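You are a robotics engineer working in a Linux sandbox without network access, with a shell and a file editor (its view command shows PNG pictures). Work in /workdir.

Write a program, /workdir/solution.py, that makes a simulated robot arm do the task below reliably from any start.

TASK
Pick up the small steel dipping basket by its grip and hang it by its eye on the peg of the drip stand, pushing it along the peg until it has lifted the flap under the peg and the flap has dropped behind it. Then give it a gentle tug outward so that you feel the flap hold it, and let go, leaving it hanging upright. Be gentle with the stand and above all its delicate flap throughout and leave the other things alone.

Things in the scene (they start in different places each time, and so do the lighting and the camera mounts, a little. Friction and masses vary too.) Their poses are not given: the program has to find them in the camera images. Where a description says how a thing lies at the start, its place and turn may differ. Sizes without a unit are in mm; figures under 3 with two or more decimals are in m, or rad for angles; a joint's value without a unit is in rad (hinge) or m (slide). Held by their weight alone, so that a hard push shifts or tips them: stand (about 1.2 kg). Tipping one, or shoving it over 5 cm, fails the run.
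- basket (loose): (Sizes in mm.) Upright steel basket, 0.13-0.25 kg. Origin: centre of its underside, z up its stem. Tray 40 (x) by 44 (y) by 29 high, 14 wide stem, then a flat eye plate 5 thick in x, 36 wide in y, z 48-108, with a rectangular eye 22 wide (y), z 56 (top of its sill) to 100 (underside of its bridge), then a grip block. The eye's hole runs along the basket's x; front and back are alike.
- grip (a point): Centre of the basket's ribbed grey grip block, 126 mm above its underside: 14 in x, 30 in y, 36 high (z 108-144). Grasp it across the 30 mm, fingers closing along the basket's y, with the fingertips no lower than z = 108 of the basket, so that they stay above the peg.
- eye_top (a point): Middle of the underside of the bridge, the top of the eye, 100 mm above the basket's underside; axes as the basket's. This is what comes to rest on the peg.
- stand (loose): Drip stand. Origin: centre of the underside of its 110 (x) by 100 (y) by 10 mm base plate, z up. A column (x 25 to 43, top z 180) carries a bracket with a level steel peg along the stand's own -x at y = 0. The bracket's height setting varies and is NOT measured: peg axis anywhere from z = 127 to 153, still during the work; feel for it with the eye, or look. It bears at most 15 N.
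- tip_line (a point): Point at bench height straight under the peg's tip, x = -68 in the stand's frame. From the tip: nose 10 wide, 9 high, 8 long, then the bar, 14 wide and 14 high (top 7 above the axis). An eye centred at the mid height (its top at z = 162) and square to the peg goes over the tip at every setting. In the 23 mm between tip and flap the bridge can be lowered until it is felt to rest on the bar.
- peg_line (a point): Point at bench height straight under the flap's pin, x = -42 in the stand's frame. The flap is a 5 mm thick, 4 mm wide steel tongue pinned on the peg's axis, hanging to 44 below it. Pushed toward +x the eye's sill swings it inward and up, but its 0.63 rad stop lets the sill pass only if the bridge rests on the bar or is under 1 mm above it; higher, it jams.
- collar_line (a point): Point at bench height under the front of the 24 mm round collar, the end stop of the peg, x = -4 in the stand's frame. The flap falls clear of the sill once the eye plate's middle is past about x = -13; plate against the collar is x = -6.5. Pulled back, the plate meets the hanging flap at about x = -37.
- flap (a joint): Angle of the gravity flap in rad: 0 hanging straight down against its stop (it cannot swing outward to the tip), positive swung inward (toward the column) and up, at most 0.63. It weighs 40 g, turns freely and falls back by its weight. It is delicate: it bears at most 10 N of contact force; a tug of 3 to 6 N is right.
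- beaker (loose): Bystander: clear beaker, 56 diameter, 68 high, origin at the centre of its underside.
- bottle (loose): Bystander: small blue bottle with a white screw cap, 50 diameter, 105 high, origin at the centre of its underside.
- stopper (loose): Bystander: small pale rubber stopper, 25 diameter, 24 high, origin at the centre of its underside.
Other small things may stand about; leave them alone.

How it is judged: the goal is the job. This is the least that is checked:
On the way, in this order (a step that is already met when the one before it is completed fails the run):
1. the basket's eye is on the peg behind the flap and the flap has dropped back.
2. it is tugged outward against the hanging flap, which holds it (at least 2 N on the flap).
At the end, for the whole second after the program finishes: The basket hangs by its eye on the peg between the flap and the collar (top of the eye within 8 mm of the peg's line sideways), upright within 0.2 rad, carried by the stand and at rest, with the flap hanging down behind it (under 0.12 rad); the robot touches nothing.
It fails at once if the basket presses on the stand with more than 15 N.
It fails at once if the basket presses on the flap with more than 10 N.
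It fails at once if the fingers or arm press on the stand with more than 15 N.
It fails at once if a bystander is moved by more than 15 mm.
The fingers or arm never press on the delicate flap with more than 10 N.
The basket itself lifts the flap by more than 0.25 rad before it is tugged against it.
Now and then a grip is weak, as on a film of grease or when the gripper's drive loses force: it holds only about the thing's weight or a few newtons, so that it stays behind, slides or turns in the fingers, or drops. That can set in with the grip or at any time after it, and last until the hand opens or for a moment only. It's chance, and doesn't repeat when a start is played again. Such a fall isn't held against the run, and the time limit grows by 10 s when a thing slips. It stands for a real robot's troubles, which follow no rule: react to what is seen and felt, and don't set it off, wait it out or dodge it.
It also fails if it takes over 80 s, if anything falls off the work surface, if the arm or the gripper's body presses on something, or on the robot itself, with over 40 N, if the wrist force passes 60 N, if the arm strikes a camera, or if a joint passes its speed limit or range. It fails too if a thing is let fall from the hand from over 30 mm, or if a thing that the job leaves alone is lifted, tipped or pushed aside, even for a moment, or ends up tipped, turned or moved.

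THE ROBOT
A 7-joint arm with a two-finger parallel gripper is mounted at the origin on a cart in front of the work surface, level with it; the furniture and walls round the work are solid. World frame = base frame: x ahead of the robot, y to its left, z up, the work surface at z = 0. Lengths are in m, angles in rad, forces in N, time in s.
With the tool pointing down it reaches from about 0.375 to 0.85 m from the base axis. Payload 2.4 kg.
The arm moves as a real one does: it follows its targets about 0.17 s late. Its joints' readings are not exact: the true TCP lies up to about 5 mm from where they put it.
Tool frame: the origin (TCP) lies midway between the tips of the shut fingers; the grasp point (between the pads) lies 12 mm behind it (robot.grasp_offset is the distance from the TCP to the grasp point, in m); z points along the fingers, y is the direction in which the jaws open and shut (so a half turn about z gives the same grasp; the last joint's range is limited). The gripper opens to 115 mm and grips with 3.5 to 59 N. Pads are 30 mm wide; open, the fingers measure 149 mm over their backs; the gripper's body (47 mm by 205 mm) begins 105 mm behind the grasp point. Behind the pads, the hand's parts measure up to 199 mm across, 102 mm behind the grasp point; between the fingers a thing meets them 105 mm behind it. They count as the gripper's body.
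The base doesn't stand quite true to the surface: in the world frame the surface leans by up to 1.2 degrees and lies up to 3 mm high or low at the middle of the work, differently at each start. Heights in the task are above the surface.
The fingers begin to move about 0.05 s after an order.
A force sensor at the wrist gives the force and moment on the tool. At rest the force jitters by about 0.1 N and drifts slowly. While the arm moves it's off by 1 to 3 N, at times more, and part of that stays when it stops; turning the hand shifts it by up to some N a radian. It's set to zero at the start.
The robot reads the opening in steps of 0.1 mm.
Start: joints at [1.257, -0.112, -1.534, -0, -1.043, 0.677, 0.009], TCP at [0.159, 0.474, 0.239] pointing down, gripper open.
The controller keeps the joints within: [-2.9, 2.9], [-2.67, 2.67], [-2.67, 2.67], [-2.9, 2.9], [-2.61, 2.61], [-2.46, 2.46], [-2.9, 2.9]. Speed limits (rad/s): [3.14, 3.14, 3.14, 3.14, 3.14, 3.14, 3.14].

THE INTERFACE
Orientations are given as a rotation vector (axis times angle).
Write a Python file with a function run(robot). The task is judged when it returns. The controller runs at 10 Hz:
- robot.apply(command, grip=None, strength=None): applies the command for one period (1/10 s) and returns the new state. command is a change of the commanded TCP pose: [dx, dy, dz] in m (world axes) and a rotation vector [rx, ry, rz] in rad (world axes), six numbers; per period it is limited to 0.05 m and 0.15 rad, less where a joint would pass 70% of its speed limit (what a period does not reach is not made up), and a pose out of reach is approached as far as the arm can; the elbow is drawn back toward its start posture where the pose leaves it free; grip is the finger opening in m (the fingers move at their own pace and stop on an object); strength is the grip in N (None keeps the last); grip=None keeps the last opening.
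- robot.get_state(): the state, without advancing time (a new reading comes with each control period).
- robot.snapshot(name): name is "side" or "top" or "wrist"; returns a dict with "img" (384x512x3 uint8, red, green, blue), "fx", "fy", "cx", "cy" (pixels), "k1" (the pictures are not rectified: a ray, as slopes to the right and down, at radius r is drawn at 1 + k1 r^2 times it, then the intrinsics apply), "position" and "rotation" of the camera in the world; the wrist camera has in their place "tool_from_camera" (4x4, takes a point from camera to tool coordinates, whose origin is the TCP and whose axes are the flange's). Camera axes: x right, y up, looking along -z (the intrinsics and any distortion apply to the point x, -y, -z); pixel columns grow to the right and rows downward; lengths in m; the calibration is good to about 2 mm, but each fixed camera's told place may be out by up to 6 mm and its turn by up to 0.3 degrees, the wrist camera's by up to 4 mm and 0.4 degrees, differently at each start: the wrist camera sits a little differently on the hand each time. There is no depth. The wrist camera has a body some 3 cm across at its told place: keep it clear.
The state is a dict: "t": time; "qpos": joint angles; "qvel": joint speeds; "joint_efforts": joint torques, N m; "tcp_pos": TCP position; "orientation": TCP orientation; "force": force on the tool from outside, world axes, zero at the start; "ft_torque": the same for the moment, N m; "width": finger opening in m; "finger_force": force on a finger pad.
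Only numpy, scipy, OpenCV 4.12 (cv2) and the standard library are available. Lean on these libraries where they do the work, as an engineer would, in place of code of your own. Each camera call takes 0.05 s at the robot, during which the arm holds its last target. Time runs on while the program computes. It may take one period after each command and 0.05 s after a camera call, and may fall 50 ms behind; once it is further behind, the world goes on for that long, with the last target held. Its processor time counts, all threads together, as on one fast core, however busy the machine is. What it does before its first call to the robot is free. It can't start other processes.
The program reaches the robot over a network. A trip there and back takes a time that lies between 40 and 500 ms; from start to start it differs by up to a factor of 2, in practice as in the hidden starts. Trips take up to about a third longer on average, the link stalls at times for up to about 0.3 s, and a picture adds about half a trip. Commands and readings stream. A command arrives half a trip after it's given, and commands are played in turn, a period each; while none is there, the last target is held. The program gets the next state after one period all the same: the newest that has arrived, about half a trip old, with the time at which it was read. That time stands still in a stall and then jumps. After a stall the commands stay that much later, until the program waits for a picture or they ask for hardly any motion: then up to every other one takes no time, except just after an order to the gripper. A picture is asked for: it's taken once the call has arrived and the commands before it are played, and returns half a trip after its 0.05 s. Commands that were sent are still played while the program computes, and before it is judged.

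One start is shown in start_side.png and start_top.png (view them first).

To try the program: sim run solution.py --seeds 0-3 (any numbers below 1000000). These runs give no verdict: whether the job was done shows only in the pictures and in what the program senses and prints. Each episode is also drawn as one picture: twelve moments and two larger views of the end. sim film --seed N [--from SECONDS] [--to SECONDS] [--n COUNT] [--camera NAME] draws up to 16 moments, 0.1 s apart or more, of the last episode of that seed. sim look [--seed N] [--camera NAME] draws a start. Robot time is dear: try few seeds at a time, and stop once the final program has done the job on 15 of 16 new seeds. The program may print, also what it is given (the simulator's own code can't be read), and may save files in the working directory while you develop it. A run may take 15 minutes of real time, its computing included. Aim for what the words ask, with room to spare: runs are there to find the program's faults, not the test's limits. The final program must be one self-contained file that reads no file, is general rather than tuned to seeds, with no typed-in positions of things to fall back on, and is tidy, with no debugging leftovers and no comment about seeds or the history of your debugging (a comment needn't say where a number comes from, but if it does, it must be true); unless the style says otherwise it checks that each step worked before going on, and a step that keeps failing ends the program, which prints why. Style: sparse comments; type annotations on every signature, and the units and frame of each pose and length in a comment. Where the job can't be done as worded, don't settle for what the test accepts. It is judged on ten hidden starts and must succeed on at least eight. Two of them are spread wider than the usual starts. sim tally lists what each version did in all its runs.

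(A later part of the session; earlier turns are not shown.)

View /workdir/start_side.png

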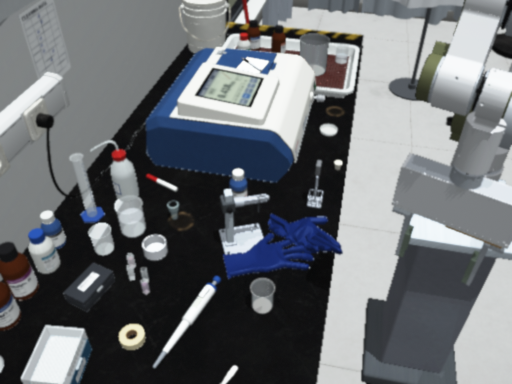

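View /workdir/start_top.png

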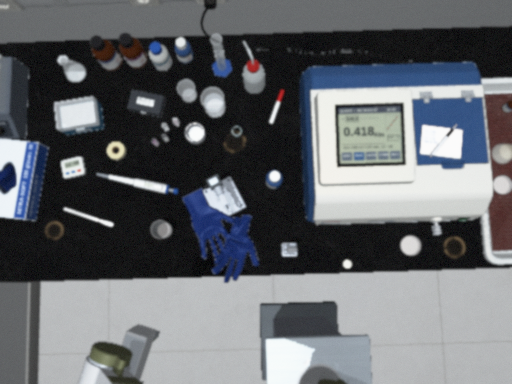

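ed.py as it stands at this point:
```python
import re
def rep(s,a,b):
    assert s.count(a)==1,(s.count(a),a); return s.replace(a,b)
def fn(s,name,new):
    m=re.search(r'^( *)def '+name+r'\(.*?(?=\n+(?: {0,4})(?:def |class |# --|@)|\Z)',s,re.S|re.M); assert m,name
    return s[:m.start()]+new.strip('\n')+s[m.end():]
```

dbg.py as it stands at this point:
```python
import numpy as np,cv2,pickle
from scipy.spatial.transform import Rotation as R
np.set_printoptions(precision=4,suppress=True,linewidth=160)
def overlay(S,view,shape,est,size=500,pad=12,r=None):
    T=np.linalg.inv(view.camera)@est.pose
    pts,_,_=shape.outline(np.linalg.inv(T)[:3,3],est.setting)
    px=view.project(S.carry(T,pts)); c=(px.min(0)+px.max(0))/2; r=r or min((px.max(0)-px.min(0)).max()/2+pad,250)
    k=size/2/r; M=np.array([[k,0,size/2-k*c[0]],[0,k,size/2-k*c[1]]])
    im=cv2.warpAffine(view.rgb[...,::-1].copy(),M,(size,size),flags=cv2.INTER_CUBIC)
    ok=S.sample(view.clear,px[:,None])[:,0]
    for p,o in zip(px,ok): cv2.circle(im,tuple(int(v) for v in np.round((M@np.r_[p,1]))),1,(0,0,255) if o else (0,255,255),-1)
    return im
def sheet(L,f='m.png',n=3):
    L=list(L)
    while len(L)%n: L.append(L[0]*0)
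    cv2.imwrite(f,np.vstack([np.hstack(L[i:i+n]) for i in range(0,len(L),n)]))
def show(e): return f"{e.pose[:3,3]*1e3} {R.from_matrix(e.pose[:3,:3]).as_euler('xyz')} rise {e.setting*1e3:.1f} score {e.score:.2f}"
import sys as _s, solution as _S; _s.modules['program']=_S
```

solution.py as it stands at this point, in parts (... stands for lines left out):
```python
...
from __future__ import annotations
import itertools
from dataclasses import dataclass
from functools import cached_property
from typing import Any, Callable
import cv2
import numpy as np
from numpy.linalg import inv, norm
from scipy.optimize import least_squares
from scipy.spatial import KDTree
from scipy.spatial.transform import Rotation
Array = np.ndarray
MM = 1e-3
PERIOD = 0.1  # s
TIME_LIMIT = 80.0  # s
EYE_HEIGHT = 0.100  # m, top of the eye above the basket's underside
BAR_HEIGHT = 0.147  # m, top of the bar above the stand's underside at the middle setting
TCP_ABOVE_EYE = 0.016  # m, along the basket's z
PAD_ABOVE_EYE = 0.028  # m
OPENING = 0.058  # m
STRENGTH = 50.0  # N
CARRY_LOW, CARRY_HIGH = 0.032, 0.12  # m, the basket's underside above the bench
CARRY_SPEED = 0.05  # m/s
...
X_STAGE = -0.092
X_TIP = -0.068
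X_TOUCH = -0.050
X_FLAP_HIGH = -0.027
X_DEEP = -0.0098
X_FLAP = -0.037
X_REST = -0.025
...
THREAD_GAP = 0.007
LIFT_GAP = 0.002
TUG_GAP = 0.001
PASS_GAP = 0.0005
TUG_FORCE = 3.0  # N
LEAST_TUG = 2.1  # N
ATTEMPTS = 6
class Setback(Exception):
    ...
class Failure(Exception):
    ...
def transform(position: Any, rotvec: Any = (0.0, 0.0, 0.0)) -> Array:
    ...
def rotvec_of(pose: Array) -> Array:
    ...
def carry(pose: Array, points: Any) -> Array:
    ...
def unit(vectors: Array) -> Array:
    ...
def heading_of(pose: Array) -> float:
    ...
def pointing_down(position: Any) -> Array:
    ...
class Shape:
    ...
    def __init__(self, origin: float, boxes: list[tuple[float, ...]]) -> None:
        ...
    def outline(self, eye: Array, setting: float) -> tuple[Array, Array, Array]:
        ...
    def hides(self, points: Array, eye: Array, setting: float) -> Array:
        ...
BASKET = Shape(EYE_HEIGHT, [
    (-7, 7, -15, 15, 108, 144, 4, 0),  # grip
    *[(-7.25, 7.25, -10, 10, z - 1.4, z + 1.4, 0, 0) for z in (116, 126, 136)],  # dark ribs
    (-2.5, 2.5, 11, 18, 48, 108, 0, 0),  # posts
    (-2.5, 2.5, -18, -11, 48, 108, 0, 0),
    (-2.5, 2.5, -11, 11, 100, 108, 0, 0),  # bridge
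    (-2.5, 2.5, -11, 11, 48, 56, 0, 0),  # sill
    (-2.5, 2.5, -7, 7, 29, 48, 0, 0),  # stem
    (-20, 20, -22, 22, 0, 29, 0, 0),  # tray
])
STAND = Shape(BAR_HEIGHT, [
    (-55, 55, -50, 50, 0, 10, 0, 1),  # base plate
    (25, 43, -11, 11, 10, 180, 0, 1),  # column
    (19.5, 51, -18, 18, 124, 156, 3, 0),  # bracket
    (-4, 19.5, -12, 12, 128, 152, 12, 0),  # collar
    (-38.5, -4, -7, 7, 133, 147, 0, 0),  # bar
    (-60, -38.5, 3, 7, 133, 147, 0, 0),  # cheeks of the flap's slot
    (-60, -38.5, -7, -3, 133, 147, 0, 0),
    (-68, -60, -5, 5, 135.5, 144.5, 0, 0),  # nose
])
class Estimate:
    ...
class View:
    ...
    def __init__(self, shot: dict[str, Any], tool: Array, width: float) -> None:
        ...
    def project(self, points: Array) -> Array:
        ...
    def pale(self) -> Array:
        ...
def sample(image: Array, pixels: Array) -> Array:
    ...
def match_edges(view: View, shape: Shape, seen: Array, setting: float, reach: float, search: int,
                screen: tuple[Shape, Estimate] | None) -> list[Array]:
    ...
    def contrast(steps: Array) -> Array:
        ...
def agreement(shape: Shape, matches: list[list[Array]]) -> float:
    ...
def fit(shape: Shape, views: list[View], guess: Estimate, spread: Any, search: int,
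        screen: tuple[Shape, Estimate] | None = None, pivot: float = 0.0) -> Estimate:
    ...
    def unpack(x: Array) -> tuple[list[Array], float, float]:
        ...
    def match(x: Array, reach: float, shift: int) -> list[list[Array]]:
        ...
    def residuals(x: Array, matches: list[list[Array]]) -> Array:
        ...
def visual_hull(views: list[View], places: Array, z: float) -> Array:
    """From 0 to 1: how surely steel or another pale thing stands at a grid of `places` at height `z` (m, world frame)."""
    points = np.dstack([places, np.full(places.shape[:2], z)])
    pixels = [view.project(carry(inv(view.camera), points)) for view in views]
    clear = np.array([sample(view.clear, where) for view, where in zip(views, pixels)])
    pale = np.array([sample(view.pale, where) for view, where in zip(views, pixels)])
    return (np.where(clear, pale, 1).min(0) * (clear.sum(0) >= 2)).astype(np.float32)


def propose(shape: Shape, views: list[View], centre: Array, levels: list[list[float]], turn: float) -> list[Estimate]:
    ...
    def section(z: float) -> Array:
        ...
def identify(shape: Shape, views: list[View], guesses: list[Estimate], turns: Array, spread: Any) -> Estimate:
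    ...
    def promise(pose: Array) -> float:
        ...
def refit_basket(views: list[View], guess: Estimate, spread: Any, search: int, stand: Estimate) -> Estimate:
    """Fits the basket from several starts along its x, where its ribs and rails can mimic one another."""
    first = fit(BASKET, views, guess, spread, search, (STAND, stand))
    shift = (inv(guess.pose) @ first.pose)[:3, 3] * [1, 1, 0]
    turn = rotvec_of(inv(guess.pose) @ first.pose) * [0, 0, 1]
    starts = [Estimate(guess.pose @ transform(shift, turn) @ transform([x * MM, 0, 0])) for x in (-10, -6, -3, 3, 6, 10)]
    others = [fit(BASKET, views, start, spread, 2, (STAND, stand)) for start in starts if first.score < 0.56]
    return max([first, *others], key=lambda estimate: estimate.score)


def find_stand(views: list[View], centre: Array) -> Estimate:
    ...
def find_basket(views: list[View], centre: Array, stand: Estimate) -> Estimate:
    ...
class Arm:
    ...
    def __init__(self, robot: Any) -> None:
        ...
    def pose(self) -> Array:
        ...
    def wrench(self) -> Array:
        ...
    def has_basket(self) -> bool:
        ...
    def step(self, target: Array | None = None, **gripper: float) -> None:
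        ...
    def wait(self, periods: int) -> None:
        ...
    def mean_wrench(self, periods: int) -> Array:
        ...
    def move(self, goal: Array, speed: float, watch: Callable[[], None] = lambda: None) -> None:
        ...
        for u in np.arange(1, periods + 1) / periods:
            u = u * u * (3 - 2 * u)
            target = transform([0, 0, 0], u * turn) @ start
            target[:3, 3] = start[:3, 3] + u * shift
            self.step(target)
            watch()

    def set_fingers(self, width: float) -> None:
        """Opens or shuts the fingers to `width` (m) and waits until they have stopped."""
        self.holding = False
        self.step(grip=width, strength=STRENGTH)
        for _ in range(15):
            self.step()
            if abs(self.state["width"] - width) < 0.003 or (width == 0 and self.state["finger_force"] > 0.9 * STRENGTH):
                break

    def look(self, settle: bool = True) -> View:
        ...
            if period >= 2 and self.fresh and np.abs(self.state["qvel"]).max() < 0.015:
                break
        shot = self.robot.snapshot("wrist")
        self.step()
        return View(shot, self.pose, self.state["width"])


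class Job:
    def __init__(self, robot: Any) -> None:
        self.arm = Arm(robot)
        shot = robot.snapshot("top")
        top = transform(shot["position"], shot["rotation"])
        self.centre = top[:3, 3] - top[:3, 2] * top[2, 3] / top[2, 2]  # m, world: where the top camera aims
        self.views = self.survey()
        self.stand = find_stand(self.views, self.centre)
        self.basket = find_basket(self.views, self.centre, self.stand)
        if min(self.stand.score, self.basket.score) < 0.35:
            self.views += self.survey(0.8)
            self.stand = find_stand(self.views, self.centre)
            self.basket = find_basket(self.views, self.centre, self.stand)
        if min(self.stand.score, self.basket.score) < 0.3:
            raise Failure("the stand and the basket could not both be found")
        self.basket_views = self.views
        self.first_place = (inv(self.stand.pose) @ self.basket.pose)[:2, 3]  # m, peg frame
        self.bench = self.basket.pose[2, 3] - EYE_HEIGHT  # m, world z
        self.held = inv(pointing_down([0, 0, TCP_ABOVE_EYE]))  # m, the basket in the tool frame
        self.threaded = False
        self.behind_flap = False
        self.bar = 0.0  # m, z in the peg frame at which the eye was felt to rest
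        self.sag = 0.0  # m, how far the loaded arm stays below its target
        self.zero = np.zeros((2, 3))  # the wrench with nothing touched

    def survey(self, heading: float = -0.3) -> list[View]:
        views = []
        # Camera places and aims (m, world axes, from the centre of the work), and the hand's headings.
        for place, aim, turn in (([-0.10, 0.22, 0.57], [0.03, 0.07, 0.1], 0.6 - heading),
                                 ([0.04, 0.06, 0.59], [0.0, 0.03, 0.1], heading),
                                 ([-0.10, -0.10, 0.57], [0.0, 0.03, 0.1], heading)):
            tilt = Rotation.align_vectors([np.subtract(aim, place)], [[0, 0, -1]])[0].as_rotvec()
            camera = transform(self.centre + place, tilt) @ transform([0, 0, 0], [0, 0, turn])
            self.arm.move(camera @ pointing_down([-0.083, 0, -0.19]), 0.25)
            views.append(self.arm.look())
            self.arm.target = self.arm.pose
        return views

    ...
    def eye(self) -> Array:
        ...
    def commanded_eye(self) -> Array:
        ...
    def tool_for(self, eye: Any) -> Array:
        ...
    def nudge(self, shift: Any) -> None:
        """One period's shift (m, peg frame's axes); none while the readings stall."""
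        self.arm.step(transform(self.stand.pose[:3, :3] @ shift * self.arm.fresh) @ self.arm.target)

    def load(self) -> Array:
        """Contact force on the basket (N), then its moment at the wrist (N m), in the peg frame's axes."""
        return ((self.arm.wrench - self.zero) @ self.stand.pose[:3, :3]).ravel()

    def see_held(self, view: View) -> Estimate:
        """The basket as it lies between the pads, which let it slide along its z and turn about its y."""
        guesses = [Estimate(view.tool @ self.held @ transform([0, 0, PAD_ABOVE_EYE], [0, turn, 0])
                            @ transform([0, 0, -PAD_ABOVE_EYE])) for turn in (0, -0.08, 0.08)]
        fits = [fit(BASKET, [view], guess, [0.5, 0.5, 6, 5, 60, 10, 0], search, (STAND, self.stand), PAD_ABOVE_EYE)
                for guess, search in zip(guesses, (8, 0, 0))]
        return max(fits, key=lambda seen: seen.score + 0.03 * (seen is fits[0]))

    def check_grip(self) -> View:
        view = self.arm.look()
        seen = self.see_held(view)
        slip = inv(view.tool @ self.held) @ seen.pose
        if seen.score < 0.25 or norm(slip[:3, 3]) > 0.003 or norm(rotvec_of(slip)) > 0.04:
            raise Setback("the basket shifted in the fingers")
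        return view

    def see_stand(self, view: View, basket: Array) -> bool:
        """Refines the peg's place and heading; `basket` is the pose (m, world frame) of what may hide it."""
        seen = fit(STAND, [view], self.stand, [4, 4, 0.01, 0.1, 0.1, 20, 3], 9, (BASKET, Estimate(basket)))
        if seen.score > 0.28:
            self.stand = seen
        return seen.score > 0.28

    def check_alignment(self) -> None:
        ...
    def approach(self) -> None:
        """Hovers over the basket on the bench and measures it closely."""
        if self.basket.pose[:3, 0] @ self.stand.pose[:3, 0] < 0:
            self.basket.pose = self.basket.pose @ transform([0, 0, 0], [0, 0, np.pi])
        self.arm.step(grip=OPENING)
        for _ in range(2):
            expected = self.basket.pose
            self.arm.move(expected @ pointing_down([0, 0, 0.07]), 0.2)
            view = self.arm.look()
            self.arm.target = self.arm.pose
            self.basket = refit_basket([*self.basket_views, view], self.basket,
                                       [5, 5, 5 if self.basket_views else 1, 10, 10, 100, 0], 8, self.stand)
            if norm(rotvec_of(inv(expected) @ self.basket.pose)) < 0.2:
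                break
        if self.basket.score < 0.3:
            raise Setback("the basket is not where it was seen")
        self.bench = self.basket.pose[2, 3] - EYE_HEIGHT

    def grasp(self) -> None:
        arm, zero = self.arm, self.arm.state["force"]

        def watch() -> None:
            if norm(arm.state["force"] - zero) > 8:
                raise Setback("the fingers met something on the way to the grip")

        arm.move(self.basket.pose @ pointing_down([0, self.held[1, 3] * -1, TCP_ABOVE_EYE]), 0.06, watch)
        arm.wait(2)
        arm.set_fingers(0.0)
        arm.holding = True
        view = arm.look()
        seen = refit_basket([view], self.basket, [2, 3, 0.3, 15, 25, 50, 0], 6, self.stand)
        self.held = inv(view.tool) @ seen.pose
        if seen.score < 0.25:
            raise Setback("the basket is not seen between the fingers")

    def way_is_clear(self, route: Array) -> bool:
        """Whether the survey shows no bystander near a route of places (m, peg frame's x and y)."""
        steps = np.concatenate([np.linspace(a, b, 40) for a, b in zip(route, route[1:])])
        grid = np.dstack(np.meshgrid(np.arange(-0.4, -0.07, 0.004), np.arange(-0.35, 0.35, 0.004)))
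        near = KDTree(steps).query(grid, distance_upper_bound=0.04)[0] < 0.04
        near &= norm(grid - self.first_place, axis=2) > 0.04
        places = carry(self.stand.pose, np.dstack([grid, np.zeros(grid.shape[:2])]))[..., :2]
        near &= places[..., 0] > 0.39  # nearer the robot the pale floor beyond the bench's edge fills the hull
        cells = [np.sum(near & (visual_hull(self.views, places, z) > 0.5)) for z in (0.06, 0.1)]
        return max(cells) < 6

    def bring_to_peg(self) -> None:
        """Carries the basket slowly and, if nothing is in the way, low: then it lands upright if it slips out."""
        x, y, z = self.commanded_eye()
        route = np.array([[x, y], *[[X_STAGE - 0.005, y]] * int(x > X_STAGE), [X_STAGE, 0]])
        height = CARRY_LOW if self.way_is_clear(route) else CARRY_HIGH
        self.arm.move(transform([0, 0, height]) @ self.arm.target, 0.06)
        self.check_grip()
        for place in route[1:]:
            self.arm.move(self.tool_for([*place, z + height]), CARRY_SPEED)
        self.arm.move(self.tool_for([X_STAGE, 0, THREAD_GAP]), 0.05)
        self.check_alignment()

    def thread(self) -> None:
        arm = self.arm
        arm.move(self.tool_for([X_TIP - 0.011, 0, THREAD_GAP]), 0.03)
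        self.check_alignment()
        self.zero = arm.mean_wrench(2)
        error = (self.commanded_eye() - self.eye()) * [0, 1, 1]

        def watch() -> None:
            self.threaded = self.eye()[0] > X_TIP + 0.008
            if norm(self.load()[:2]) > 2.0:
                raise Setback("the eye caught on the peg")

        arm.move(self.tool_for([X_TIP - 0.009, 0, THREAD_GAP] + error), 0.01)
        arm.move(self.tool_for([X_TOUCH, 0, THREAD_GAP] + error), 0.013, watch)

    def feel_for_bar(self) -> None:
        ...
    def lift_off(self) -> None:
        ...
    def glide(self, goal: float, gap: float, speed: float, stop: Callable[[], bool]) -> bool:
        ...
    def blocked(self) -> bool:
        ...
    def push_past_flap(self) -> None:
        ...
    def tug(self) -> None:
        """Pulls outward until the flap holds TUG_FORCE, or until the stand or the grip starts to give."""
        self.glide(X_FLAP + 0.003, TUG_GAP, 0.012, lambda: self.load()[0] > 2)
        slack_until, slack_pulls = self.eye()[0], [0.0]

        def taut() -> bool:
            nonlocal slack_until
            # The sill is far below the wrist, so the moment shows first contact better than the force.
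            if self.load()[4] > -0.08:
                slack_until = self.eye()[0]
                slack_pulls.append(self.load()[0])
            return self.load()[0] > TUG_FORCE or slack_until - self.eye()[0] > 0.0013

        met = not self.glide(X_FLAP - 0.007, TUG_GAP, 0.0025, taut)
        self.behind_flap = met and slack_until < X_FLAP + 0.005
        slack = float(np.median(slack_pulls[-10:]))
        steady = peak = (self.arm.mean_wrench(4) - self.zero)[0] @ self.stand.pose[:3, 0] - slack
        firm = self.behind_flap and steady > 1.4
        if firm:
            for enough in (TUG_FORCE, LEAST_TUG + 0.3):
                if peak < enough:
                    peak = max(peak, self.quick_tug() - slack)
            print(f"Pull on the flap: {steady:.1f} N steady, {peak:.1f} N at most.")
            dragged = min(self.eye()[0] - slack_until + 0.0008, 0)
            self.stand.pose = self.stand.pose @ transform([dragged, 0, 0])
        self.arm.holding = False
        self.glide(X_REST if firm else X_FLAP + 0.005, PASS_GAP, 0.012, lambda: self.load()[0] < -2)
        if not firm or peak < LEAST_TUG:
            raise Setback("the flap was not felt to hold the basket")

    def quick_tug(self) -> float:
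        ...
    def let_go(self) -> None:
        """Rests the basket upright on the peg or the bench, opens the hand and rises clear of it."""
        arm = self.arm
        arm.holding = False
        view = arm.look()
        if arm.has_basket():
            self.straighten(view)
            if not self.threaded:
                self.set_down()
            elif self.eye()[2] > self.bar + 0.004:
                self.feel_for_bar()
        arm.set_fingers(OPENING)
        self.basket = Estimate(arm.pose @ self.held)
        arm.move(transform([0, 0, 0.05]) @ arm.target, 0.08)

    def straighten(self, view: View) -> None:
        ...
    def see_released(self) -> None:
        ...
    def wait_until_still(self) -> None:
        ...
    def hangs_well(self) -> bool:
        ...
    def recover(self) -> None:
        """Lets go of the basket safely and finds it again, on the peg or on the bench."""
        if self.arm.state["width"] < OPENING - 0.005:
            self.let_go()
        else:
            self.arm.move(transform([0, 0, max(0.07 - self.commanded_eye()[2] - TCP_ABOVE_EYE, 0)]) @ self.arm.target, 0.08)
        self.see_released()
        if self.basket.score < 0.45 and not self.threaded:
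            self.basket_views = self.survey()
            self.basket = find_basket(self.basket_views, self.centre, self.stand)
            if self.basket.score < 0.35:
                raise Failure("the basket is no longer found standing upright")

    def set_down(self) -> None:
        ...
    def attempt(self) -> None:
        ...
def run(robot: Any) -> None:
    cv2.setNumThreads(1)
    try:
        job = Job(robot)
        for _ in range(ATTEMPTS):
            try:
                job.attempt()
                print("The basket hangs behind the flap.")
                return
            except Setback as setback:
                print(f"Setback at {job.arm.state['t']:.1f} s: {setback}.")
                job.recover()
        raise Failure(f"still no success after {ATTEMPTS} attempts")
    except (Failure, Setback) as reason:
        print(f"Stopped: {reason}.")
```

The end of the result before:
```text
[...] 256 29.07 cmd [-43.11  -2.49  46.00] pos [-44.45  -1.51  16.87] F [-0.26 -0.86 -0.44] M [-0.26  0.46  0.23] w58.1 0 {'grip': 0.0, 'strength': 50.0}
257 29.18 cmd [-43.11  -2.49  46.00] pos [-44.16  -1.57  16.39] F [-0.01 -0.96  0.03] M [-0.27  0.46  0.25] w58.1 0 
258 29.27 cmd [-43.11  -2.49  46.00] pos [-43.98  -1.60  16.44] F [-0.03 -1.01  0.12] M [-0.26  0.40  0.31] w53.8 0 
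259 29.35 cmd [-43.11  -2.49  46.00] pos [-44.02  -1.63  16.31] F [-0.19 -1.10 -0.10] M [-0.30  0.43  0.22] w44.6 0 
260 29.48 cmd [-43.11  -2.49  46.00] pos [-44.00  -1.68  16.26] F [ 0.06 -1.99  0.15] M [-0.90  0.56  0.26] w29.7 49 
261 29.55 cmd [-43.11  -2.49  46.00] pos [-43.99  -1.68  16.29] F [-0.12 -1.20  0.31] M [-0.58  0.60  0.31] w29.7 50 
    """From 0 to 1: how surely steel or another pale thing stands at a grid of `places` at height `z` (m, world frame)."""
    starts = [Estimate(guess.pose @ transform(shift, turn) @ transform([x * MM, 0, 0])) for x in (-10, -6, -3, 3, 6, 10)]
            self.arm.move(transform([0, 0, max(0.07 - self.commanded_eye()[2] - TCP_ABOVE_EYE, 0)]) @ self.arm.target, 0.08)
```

```bash
cd /workdir; python3 - <<'E'
from ed import *
s=open('solution.py').read()
s=s.replace('bar")\n\n\n\n    def glide','bar")\n\n    def glide')
s=rep(s,'how surely steel or another pale thing stands at a grid of `places` at height `z` (m, world frame).','how surely something pale stands at a grid of `places` at height `z` (m, world frame).')
s=rep(s,'''    starts = [Estimate(guess.pose @ transform(shift, turn) @ transform([x * MM, 0, 0])) for x in (-10, -6, -3, 3, 6, 10)]
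''','''    upright = guess.pose @ transform(shift, turn)
    starts = [Estimate(upright @ transform([x * MM, 0, 0])) for x in (-10, -6, -3, 3, 6, 10)]
''')
s=rep(s,"self.arm.move(transform([0, 0, max(0.07 - self.commanded_eye()[2] - TCP_ABOVE_EYE, 0)]) @ self.arm.target, 0.08)","self.arm.rise(0.05, 0.08)")
s=rep(s,"arm.move(transform([0, 0, 0.05]) @ arm.target, 0.08)","arm.rise(0.05, 0.08)")
s=rep(s,"self.arm.move(transform([0, 0, height]) @ self.arm.target, 0.06)","self.arm.rise(height, 0.06)")
s=rep(s,'''    def set_fingers''','''    def rise(self, height: float, speed: float) -> None:
        """Moves straight up by `height` (m) at a mean `speed` (m/s)."""
        self.move(transform([0, 0, height]) @ self.target, speed)

    def set_fingers''')
s=fn(s,'see_held','''
    def see_held(self, view: View) -> Estimate:
        """The basket as it lies between the pads, which let it slide along its z and turn about its y."""
        fits = []
        for slide, turn, search in ((0, 0, 8), (0, -0.08, 0), (0, 0.08, 0), (0.007, 0, 2), (0.016, 0, 3)):  # m, rad, px
            slip = transform([0, 0, PAD_ABOVE_EYE - slide], [0, turn, 0]) @ transform([0, 0, -PAD_ABOVE_EYE])
            fits.append(fit(BASKET, [view], Estimate(view.tool @ self.held @ slip), [0.5, 0.5, 6, 5, 60, 10, 0],
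                            search, (STAND, self.stand), PAD_ABOVE_EYE))
        best = max(fits, key=lambda seen: seen.score)
        return best if best.score > fits[0].score + 0.04 else fits[0]
''')
s=rep(s,"0.1, 20, 3], 9,","0.1, 20, 3], 12,")
s=rep(s,"        self.arm.holding = False\n        self.glide(X_REST","        self.glide(X_REST")
s=rep(s,"        slack_until, slack_pulls =","        self.arm.holding = False  # from here the pull itself shows whether the grip holds\n        slack_until, slack_pulls =")
s=rep(s,"slack_pulls = self.eye()[0], [0.0]","slack_pulls = self.eye()[0], [0.0]  # m along the peg; N")
s=rep(s,'''        arm = self.arm
        x, y, z = self.commanded_eye()
        if x > X_STAGE and abs(y) < 0.02:''','''        """Backs away from the peg and lowers the basket until the bench is felt."""
        arm = self.arm
        if (arm.pose @ self.held)[2, 3] < self.bench + EYE_HEIGHT + 0.003:
            return
        x, y, z = self.commanded_eye()
        if x > X_STAGE and abs(y) < 0.02:''')
s=fn(s,'way_is_clear','''
    def way_is_clear(self, route: Array) -> bool:
        """Whether the survey shows no bystander near a route of places (m, peg frame's x and y)."""
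        steps = np.concatenate([np.linspace(a, b, 40) for a, b in zip(route, route[1:])])
        grid = np.dstack(np.meshgrid(np.arange(-0.55, -0.07, 0.004), np.arange(-0.35, 0.35, 0.004)))
        near = KDTree(steps).query(grid, distance_upper_bound=0.04)[0] < 0.04
        near &= norm(grid - self.first_place, axis=2) > 0.04
        places = carry(self.stand.pose, np.dstack([grid, np.zeros(grid.shape[:2])]))[..., :2]
        for z in (0.06, 0.1):
            solid = visual_hull(self.views, places, z) > 0.5
            _, labels, stats, _ = cv2.connectedComponentsWithStats(solid.astype(np.uint8))
            # The pale floor beyond the bench's edge also fills the hull, but as a far larger blob.
            cells = stats[labels, cv2.CC_STAT_AREA]
            if np.sum(near & solid & (cells > 15) & (cells < 400)) > 5:
                return False
        return True
''')
s=rep(s,"low: then it lands upright if it slips out.","low, so that a slip is less likely to tip it.")
i=s.index("class Job:"); j=s.index("    def survey(")
s=s[:i]+'''# ---------------------------------------------------------------- the job

class Job:
    def __init__(self, robot: Any) -> None:
        self.arm = Arm(robot)
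        shot = robot.snapshot("top")
        top = transform(shot["position"], shot["rotation"])
        self.centre = top[:3, 3] - top[:3, 2] * top[2, 3] / top[2, 2]  # m, world frame: where the top camera aims
        self.views: list[View] = []  # the first survey
        self.basket_views: list[View] = []  # survey views of the basket where it stands now
        self.stand, self.basket = Estimate(np.eye(4)), Estimate(np.eye(4))
        self.first_place = np.zeros(2)  # m, peg frame: where the basket stood in the first survey
        self.bench = 0.0  # m, world z of the bench under the basket
        self.held = inv(pointing_down([0, 0, TCP_ABOVE_EYE]))  # m, the basket in the tool frame
        self.threaded = False
        self.behind_flap = False
        self.bar = 0.0  # m, z in the peg frame at which the eye was felt to rest
        self.sag = 0.0  # m, how far the loaded arm stays below its target
        self.zero = np.zeros((2, 3))  # the wrench with nothing touched

    def locate(self) -> None:
        """Finds the stand and the basket, from a second set of views as well if the first leaves doubt."""
        for heading, enough in ((-0.3, 0.42), (0.8, 0.35)):
            self.views += self.survey(heading)
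            self.stand = find_stand(self.views, self.centre)
            self.basket = find_basket(self.views, self.centre, self.stand)
            if min(self.stand.score, self.basket.score) > enough:
                self.basket_views = self.views
                self.first_place = (inv(self.stand.pose) @ self.basket.pose)[:2, 3]
                return
        raise Failure("the stand and the basket could not both be found")

'''+s[j:]
s=rep(s,"def survey(self, heading: float = -0.3) -> list[View]:\n",'def survey(self, heading: float = -0.3) -> list[View]:\n        """Three wrist views of the work from above; `heading` (rad, world frame) turns the hand."""\n')
s=rep(s,"        job = Job(robot)\n","        job = Job(robot)\n        job.locate()\n")
s=rep(s,"self.held[1, 3] * -1","-self.held[1, 3]")
s=rep(s,"        self.basket = Estimate(arm.pose @ self.held)\n","        self.basket = Estimate(arm.pose @ self.held)\n")
s=rep(s,"        self.arm.step(grip=OPENING)\n","        self.bench = self.basket.pose[2, 3] - EYE_HEIGHT\n        self.arm.step(grip=OPENING)\n")
open('solution.py','w').write(s)
r=open('rec.py').read()
r+='''
def _log(name,f):
    o=getattr(Job,name)
    def w(self,*a,**k):
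        r=o(self,*a,**k); m=f(self,r)
        if m: print('  .',name,'%.1f'%self.arm.state['t'],m)
        return r
    setattr(Job,name,w)
def _rel(j): P=inv(j.stand.pose)@j.basket.pose; return f"{(P[:3,3]*1e3).round(1)} {rotvec_of(P).round(3)} {j.basket.score:.2f}"
_log('locate',lambda j,r:f"stand {j.stand.pose[:3,3].round(3)} {heading_of(j.stand.pose):.2f} {j.stand.score:.2f} basket {j.basket.pose[:2,3].round(3)} {j.basket.score:.2f}")
_log('way_is_clear',lambda j,r:'' if r else 'BLOCKED')
_log('lift_off',lambda j,r:f"bar {j.bar*1e3:.1f}")
_log('see_released',lambda j,r:_rel(j))
_P=[]
_n=Job.nudge
def _nudge(self,sh): _n(self,sh); _P.append(self.load()[:3])
Job.nudge=_nudge
def _pk_(j,r):
    P=np.array(_P or [np.zeros(3)]); _P.clear(); return f"eye {(j.eye()*1e3).round(1)} load {P.min(0).round(1)} {P.max(0).round(1)}"
_log('push_past_flap',_pk_); _log('tug',_pk_); _log('feel_for_bar',_pk_)
'''
open('rec.py','w').write(r)
E
awk 'length>120' solution.py; sed -n '/^def propose/,/def way_is_clear/p' solution.py
python3 - <<'E'
from dbg import *; import solution as S,glob,types
for fn in sorted(glob.glob('d/r_??????.pkl')):
    D=pickle.load(open(fn,'rb')); V=[S.View(*v) for v in D['views']]; o=[]; seen=set()
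    for f in D['fits']:
        if f['shape']=='BASKET' and len(f['a'])==3 and f['a'][0]==8 and f['views'][-1] not in seen:
            v=V[f['views'][-1]]; seen.add(f['views'][-1]); j=types.SimpleNamespace(held=np.linalg.inv(v.tool)@f['guess'][0],stand=f['a'][1][1])
            e=S.Job.see_held(j,v); d=np.linalg.inv(f['guess'][0])@e.pose; o.append('%.1f/%.2f'%(d[2,3]*1e3,S.rotvec_of(d)[1]))
    st=S.find_stand(V[:3],np.array([.58,.175,0])); b=S.find_basket(V[:3],np.array([.58,.175,0]),st); p=(np.linalg.inv(st.pose)@b.pose)[:2,3]
    j=types.SimpleNamespace(views=V[:3],stand=st,first_place=p)
    print(fn,S.Job.way_is_clear(j,np.array([p,[-.092,0]])),S.Job.way_is_clear(j,np.array([[-.08,-.2],[-.08,.25]])),*o)
E
```

```text
def propose(shape: Shape, views: list[View], centre: Array, levels: list[list[float]], turn: float) -> list[Estimate]:
    """Likely upright poses on the bench, from matching the shape's sections to the views' visual hull.

    `centre` (m, world frame) is the middle of the area searched, `levels` are groups of heights (m)
    above the bench, and `turn` (rad) is the range of headings.
    """
    cell, radius = 0.0025, 36
    grid = np.dstack(np.meshgrid(np.arange(-0.3, 0.3, cell), np.arange(-0.4, 0.4, cell))) + centre[:2]
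    patch = np.dstack(np.meshgrid(*[np.arange(-radius, radius + 1) * cell] * 2))

    def section(z: float) -> Array:
        points = np.dstack([patch, np.full(patch.shape[:2], z - shape.origin)])[:, :, None]
        inside = ((points >= shape.low) & (points <= shape.high)).all(3).any(2)
        gap = cv2.distanceTransform((~inside).astype(np.uint8), cv2.DIST_L2, 3) * cell
        ring = (gap > 0.004) & (gap < 0.014)
        return (inside / inside.sum() - 1.4 * ring / ring.sum()).astype(np.float32)

    layers = [(np.max([visual_hull(views, grid, z) for z in group], axis=0), section(float(np.mean(group))))
              for group in levels]
    headings = np.arange(0, turn, np.pi / 18)
    scores = []
    for heading in headings:
        spin = cv2.getRotationMatrix2D((radius, radius), -np.degrees(heading), 1)
        scores.append(sum(cv2.filter2D(solid, -1, cv2.warpAffine(kernel, spin, kernel.shape))
                          for solid, kernel in layers))
    top, which = np.max(scores, axis=0), np.argmax(scores, axis=0)
    proposals = []
    for _ in range(10):
        column, row = cv2.minMaxLoc(top)[3]
        proposals.append(Estimate(transform([*grid[row, column], shape.origin], [0, 0, headings[which[row, column]]])))
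        cv2.circle(top, (column, row), 8, -9, -1)
    return proposals


def identify(shape: Shape, views: list[View], guesses: list[Estimate], turns: Array, spread: Any) -> Estimate:
    """The best-fitting of the guesses, each tried at the most promising of some extra `turns` (rad) about z."""
    def promise(pose: Array) -> float:
        return agreement(shape, [match_edges(view, shape, inv(view.camera) @ pose, 0, 2.0, 4, None) for view in views])

    fits = []
    for guess in guesses:
        poses = sorted((guess.pose @ transform([0, 0, 0], [0, 0, turn]) for turn in turns), key=promise)
        fits += [fit(shape, views, Estimate(pose), spread, 4) for pose in poses[-2:]]
        best = max(fits, key=lambda estimate: estimate.score)
        if best.score > 0.48:
            break
    return fit(shape, views, best, spread, 4)


def refit_basket(views: list[View], guess: Estimate, spread: Any, search: int, stand: Estimate) -> Estimate:
    """Fits the basket from several starts along its x, where its ribs and rails can mimic one another."""
    first = fit(BASKET, views, guess, spread, search, (STAND, stand))
    shift = (inv(guess.pose) @ first.pose)[:3, 3] * [1, 1, 0]
    turn = rotvec_of(inv(guess.pose) @ first.pose) * [0, 0, 1]
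    upright = guess.pose @ transform(shift, turn)
    starts = [Estimate(upright @ transform([x * MM, 0, 0])) for x in (-10, -6, -3, 3, 6, 10)]
    others = [fit(BASKET, views, start, spread, 2, (STAND, stand)) for start in starts if first.score < 0.56]
    return max([first, *others], key=lambda estimate: estimate.score)


def find_stand(views: list[View], centre: Array) -> Estimate:
    guesses = propose(STAND, views, centre, [[0.17], [0.13, 0.14, 0.15]], 2 * np.pi)
    return identify(STAND, views, guesses[:5], np.linspace(-0.3, 0.3, 5), [10, 10, 12, 12, 12, 150, 12])


def find_basket(views: list[View], centre: Array, stand: Estimate) -> Estimate:
    guesses = propose(BASKET, views, centre, [[0.135], [0.118], [0.104], [0.052]], np.pi)
    guesses = [guess for guess in guesses if np.abs((inv(stand.pose) @ guess.pose)[:2, 3]).max() > 0.065]
    return identify(BASKET, views, guesses[:6], np.arange(12) * np.pi / 12, [10, 10, 5, 12, 12, 200, 0])


# ---------------------------------------------------------------- motion

class Arm:
    """Streams TCP poses (m, world frame) and watches the grip while something is held."""

    def __init__(self, robot: Any) -> None:
        self.robot = robot
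        self.state = robot.get_state()
        self.target = self.pose
        self.fresh = True
        self.holding = False

    @property
    def pose(self) -> Array:
        return transform(self.state["tcp_pos"], self.state["orientation"])

    @property
    def wrench(self) -> Array:
        """Force (N) and moment (N m) on the tool, in world axes."""
        return np.array([self.state["force"], self.state["ft_torque"]])

    def has_basket(self) -> bool:
        return 0.024 < self.state["width"] < 0.034

    def step(self, target: Array | None = None, **gripper: float) -> None:
        target = self.target if target is None else target
        command = np.r_[target[:3, 3] - self.target[:3, 3], rotvec_of(target @ inv(self.target))]
        state = self.robot.apply(command, **gripper)
        self.fresh = state["t"] > self.state["t"]
        self.state, self.target = state, target
        if self.holding and not self.has_basket():
            raise Setback("the basket left the fingers")
        if self.holding and state["finger_force"] < 0.88 * STRENGTH:
            raise Setback("the grip lost its force")

    def wait(self, periods: int) -> None:
        for _ in range(periods):
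            self.step()

    def mean_wrench(self, periods: int) -> Array:
        """The wrench averaged while standing still."""
        readings = []
        for _ in range(periods):
            self.step()
            readings.append(self.wrench)
        return np.mean(readings, axis=0)

    def move(self, goal: Array, speed: float, watch: Callable[[], None] = lambda: None) -> None:
        """Straight, eased move at a mean `speed` (m/s), calling `watch` after each period."""
        start = self.target
        shift, turn = goal[:3, 3] - start[:3, 3], rotvec_of(goal @ inv(start))
        periods = int(max(norm(shift) / speed, norm(turn) / 0.9) / PERIOD) + 2
        for u in np.arange(1, periods + 1) / periods:
            u = u * u * (3 - 2 * u)
            target = transform([0, 0, 0], u * turn) @ start
            target[:3, 3] = start[:3, 3] + u * shift
            self.step(target)
            watch()

    def rise(self, height: float, speed: float) -> None:
        """Moves straight up by `height` (m) at a mean `speed` (m/s)."""
        self.move(transform([0, 0, height]) @ self.target, speed)

    def set_fingers(self, width: float) -> None:
        """Opens or shuts the fingers to `width` (m) and waits until they have stopped."""
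        self.holding = False
        self.step(grip=width, strength=STRENGTH)
        for _ in range(15):
            self.step()
            if abs(self.state["width"] - width) < 0.003 or (width == 0 and self.state["finger_force"] > 0.9 * STRENGTH):
                break

    def look(self, settle: bool = True) -> View:
        """A wrist picture, taken once the arm has come to rest."""
        for period in range(10 * settle):
            self.step()
            if period >= 2 and self.fresh and np.abs(self.state["qvel"]).max() < 0.015:
                break
        shot = self.robot.snapshot("wrist")
        self.step()
        return View(shot, self.pose, self.state["width"])


# ---------------------------------------------------------------- the job

class Job:
    def __init__(self, robot: Any) -> None:
        self.arm = Arm(robot)
        shot = robot.snapshot("top")
        top = transform(shot["position"], shot["rotation"])
        self.centre = top[:3, 3] - top[:3, 2] * top[2, 3] / top[2, 2]  # m, world frame: where the top camera aims
        self.views: list[View] = []  # the first survey
        self.basket_views: list[View] = []  # survey views of the basket where it stands now
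        self.stand, self.basket = Estimate(np.eye(4)), Estimate(np.eye(4))
        self.first_place = np.zeros(2)  # m, peg frame: where the basket stood in the first survey
        self.bench = 0.0  # m, world z of the bench under the basket
        self.held = inv(pointing_down([0, 0, TCP_ABOVE_EYE]))  # m, the basket in the tool frame
        self.threaded = False
        self.behind_flap = False
        self.bar = 0.0  # m, z in the peg frame at which the eye was felt to rest
        self.sag = 0.0  # m, how far the loaded arm stays below its target
        self.zero = np.zeros((2, 3))  # the wrench with nothing touched

    def locate(self) -> None:
        """Finds the stand and the basket, from a second set of views as well if the first leaves doubt."""
        for heading, enough in ((-0.3, 0.42), (0.8, 0.35)):
            self.views += self.survey(heading)
            self.stand = find_stand(self.views, self.centre)
            self.basket = find_basket(self.views, self.centre, self.stand)
            if min(self.stand.score, self.basket.score) > enough:
                self.basket_views = self.views
                self.first_place = (inv(self.stand.pose) @ self.basket.pose)[:2, 3]
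                return
        raise Failure("the stand and the basket could not both be found")

    def survey(self, heading: float = -0.3) -> list[View]:
        """Three wrist views of the work from above; `heading` (rad, world frame) turns the hand."""
        views = []
        # Camera places and aims (m, world axes, from the centre of the work), and the hand's headings.
        for place, aim, turn in (([-0.10, 0.22, 0.57], [0.03, 0.07, 0.1], 0.6 - heading),
                                 ([0.04, 0.06, 0.59], [0.0, 0.03, 0.1], heading),
                                 ([-0.10, -0.10, 0.57], [0.0, 0.03, 0.1], heading)):
            tilt = Rotation.align_vectors([np.subtract(aim, place)], [[0, 0, -1]])[0].as_rotvec()
            camera = transform(self.centre + place, tilt) @ transform([0, 0, 0], [0, 0, turn])
            self.arm.move(camera @ pointing_down([-0.083, 0, -0.19]), 0.25)
            views.append(self.arm.look())
            self.arm.target = self.arm.pose
        return views

    # -- the held basket in the peg frame

    def eye(self) -> Array:
        """Measured place of the top of the eye (m, peg frame)."""
        return (inv(self.stand.pose) @ self.arm.pose @ self.held)[:3, 3]

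    def commanded_eye(self) -> Array:
        """Commanded place of the top of the eye (m, peg frame)."""
        return (inv(self.stand.pose) @ self.arm.target @ self.held)[:3, 3]

    def tool_for(self, eye: Any) -> Array:
        """Tool pose (m, world frame) that puts the basket square to the peg at `eye` (m, peg frame)."""
        return self.stand.pose @ transform(eye) @ inv(self.held)

    def nudge(self, shift: Any) -> None:
        """One period's shift (m, peg frame's axes); none while the readings stall."""
        self.arm.step(transform(self.stand.pose[:3, :3] @ shift * self.arm.fresh) @ self.arm.target)

    def load(self) -> Array:
        """Contact force on the basket (N), then its moment at the wrist (N m), in the peg frame's axes."""
        return ((self.arm.wrench - self.zero) @ self.stand.pose[:3, :3]).ravel()

    def see_held(self, view: View) -> Estimate:
        """The basket as it lies between the pads, which let it slide along its z and turn about its y."""
        fits = []
        for slide, turn, search in ((0, 0, 8), (0, -0.08, 0), (0, 0.08, 0), (0.007, 0, 2), (0.016, 0, 3)):  # m, rad, px
            slip = transform([0, 0, PAD_ABOVE_EYE - slide], [0, turn, 0]) @ transform([0, 0, -PAD_ABOVE_EYE])
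            fits.append(fit(BASKET, [view], Estimate(view.tool @ self.held @ slip), [0.5, 0.5, 6, 5, 60, 10, 0],
                            search, (STAND, self.stand), PAD_ABOVE_EYE))
        best = max(fits, key=lambda seen: seen.score)
        return best if best.score > fits[0].score + 0.04 else fits[0]

    def check_grip(self) -> View:
        view = self.arm.look()
        seen = self.see_held(view)
        slip = inv(view.tool @ self.held) @ seen.pose
        if seen.score < 0.25 or norm(slip[:3, 3]) > 0.003 or norm(rotvec_of(slip)) > 0.04:
            raise Setback("the basket shifted in the fingers")
        return view

    def see_stand(self, view: View, basket: Array) -> bool:
        """Refines the peg's place and heading; `basket` is the pose (m, world frame) of what may hide it."""
        seen = fit(STAND, [view], self.stand, [4, 4, 0.01, 0.1, 0.1, 20, 3], 12, (BASKET, Estimate(basket)))
        if seen.score > 0.28:
            self.stand = seen
        return seen.score > 0.28

    def check_alignment(self) -> None:
        """Checks the grip and measures the peg again, at the height at which the bar was felt."""
        view = self.check_grip()
        self.stand.pose, self.bar = self.stand.pose @ transform([0, 0, self.bar]), 0.0
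        if not self.see_stand(view, view.tool @ self.held):
            raise Setback("the stand is not where it was seen")

    # -- steps

    def approach(self) -> None:
        """Hovers over the basket on the bench and measures it closely."""
        if self.basket.pose[:3, 0] @ self.stand.pose[:3, 0] < 0:
            self.basket.pose = self.basket.pose @ transform([0, 0, 0], [0, 0, np.pi])
        self.bench = self.basket.pose[2, 3] - EYE_HEIGHT
        self.arm.step(grip=OPENING)
        for _ in range(2):
            expected = self.basket.pose
            self.arm.move(expected @ pointing_down([0, 0, 0.07]), 0.2)
            view = self.arm.look()
            self.arm.target = self.arm.pose
            self.basket = refit_basket([*self.basket_views, view], self.basket,
                                       [5, 5, 5 if self.basket_views else 1, 10, 10, 100, 0], 8, self.stand)
            if norm(rotvec_of(inv(expected) @ self.basket.pose)) < 0.2:
                break
        if self.basket.score < 0.3:
            raise Setback("the basket is not where it was seen")
        self.bench = self.basket.pose[2, 3] - EYE_HEIGHT

    def grasp(self) -> None:
        arm, zero = self.arm, self.arm.state["force"]

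        def watch() -> None:
            if norm(arm.state["force"] - zero) > 8:
                raise Setback("the fingers met something on the way to the grip")

        arm.move(self.basket.pose @ pointing_down([0, -self.held[1, 3], TCP_ABOVE_EYE]), 0.06, watch)
        arm.wait(2)
        arm.set_fingers(0.0)
        arm.holding = True
        view = arm.look()
        seen = refit_basket([view], self.basket, [2, 3, 0.3, 15, 25, 50, 0], 6, self.stand)
        self.held = inv(view.tool) @ seen.pose
        if seen.score < 0.25:
            raise Setback("the basket is not seen between the fingers")

    def way_is_clear(self, route: Array) -> bool:
d/r_029854.pkl True True -1.3/0.01 -0.9/-0.00 6.3/0.03 6.5/0.03 0.1/-0.00 -0.1/0.00 -0.1/-0.00 -0.0/0.00 -0.5/-0.02 1.8/0.01
d/r_033177.pkl True True
d/r_047001.pkl True True -0.1/-0.00 -0.1/-0.00 -0.0/-0.00 0.0/0.01 -0.1/0.00
d/r_077929.pkl True True 0.1/-0.00 -0.2/-0.00 -0.1/-0.00 -0.1/0.00 -0.1/0.00
d/r_090009.pkl True True -0.4/-0.00 -0.3/-0.00 -0.2/-0.00 0.0/0.00 0.1/0.01
d/r_119979.pkl True True -0.1/0.00 -0.1/0.00 -0.1/-0.00 -0.0/0.00 -2.4/-0.02 0.0/-0.00 0.0/-0.00
d/r_131811.pkl True True -0.3/0.00 -0.0/0.00 -0.3/0.00 -0.1/0.00 0.2/0.01 0.2/0.01
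d/r_293333.pkl True False -0.4/-0.00 -0.5/0.00 -0.5/0.00 -8.4/0.01 -8.2/0.01 2.4/0.02 -0.6/-0.00 -0.4/-0.00
d/r_888344.pkl True True -0.3/0.00 -0.3/0.00 -0.3/0.00 -0.2/0.00 0.1/0.01
d/r_988864.pkl True False -0.5/-0.00 -0.4/-0.00 -0.4/-0.00 -0.4/-0.00 -0.4/0.00 -0.2/0.00 -0.3/0.00
```

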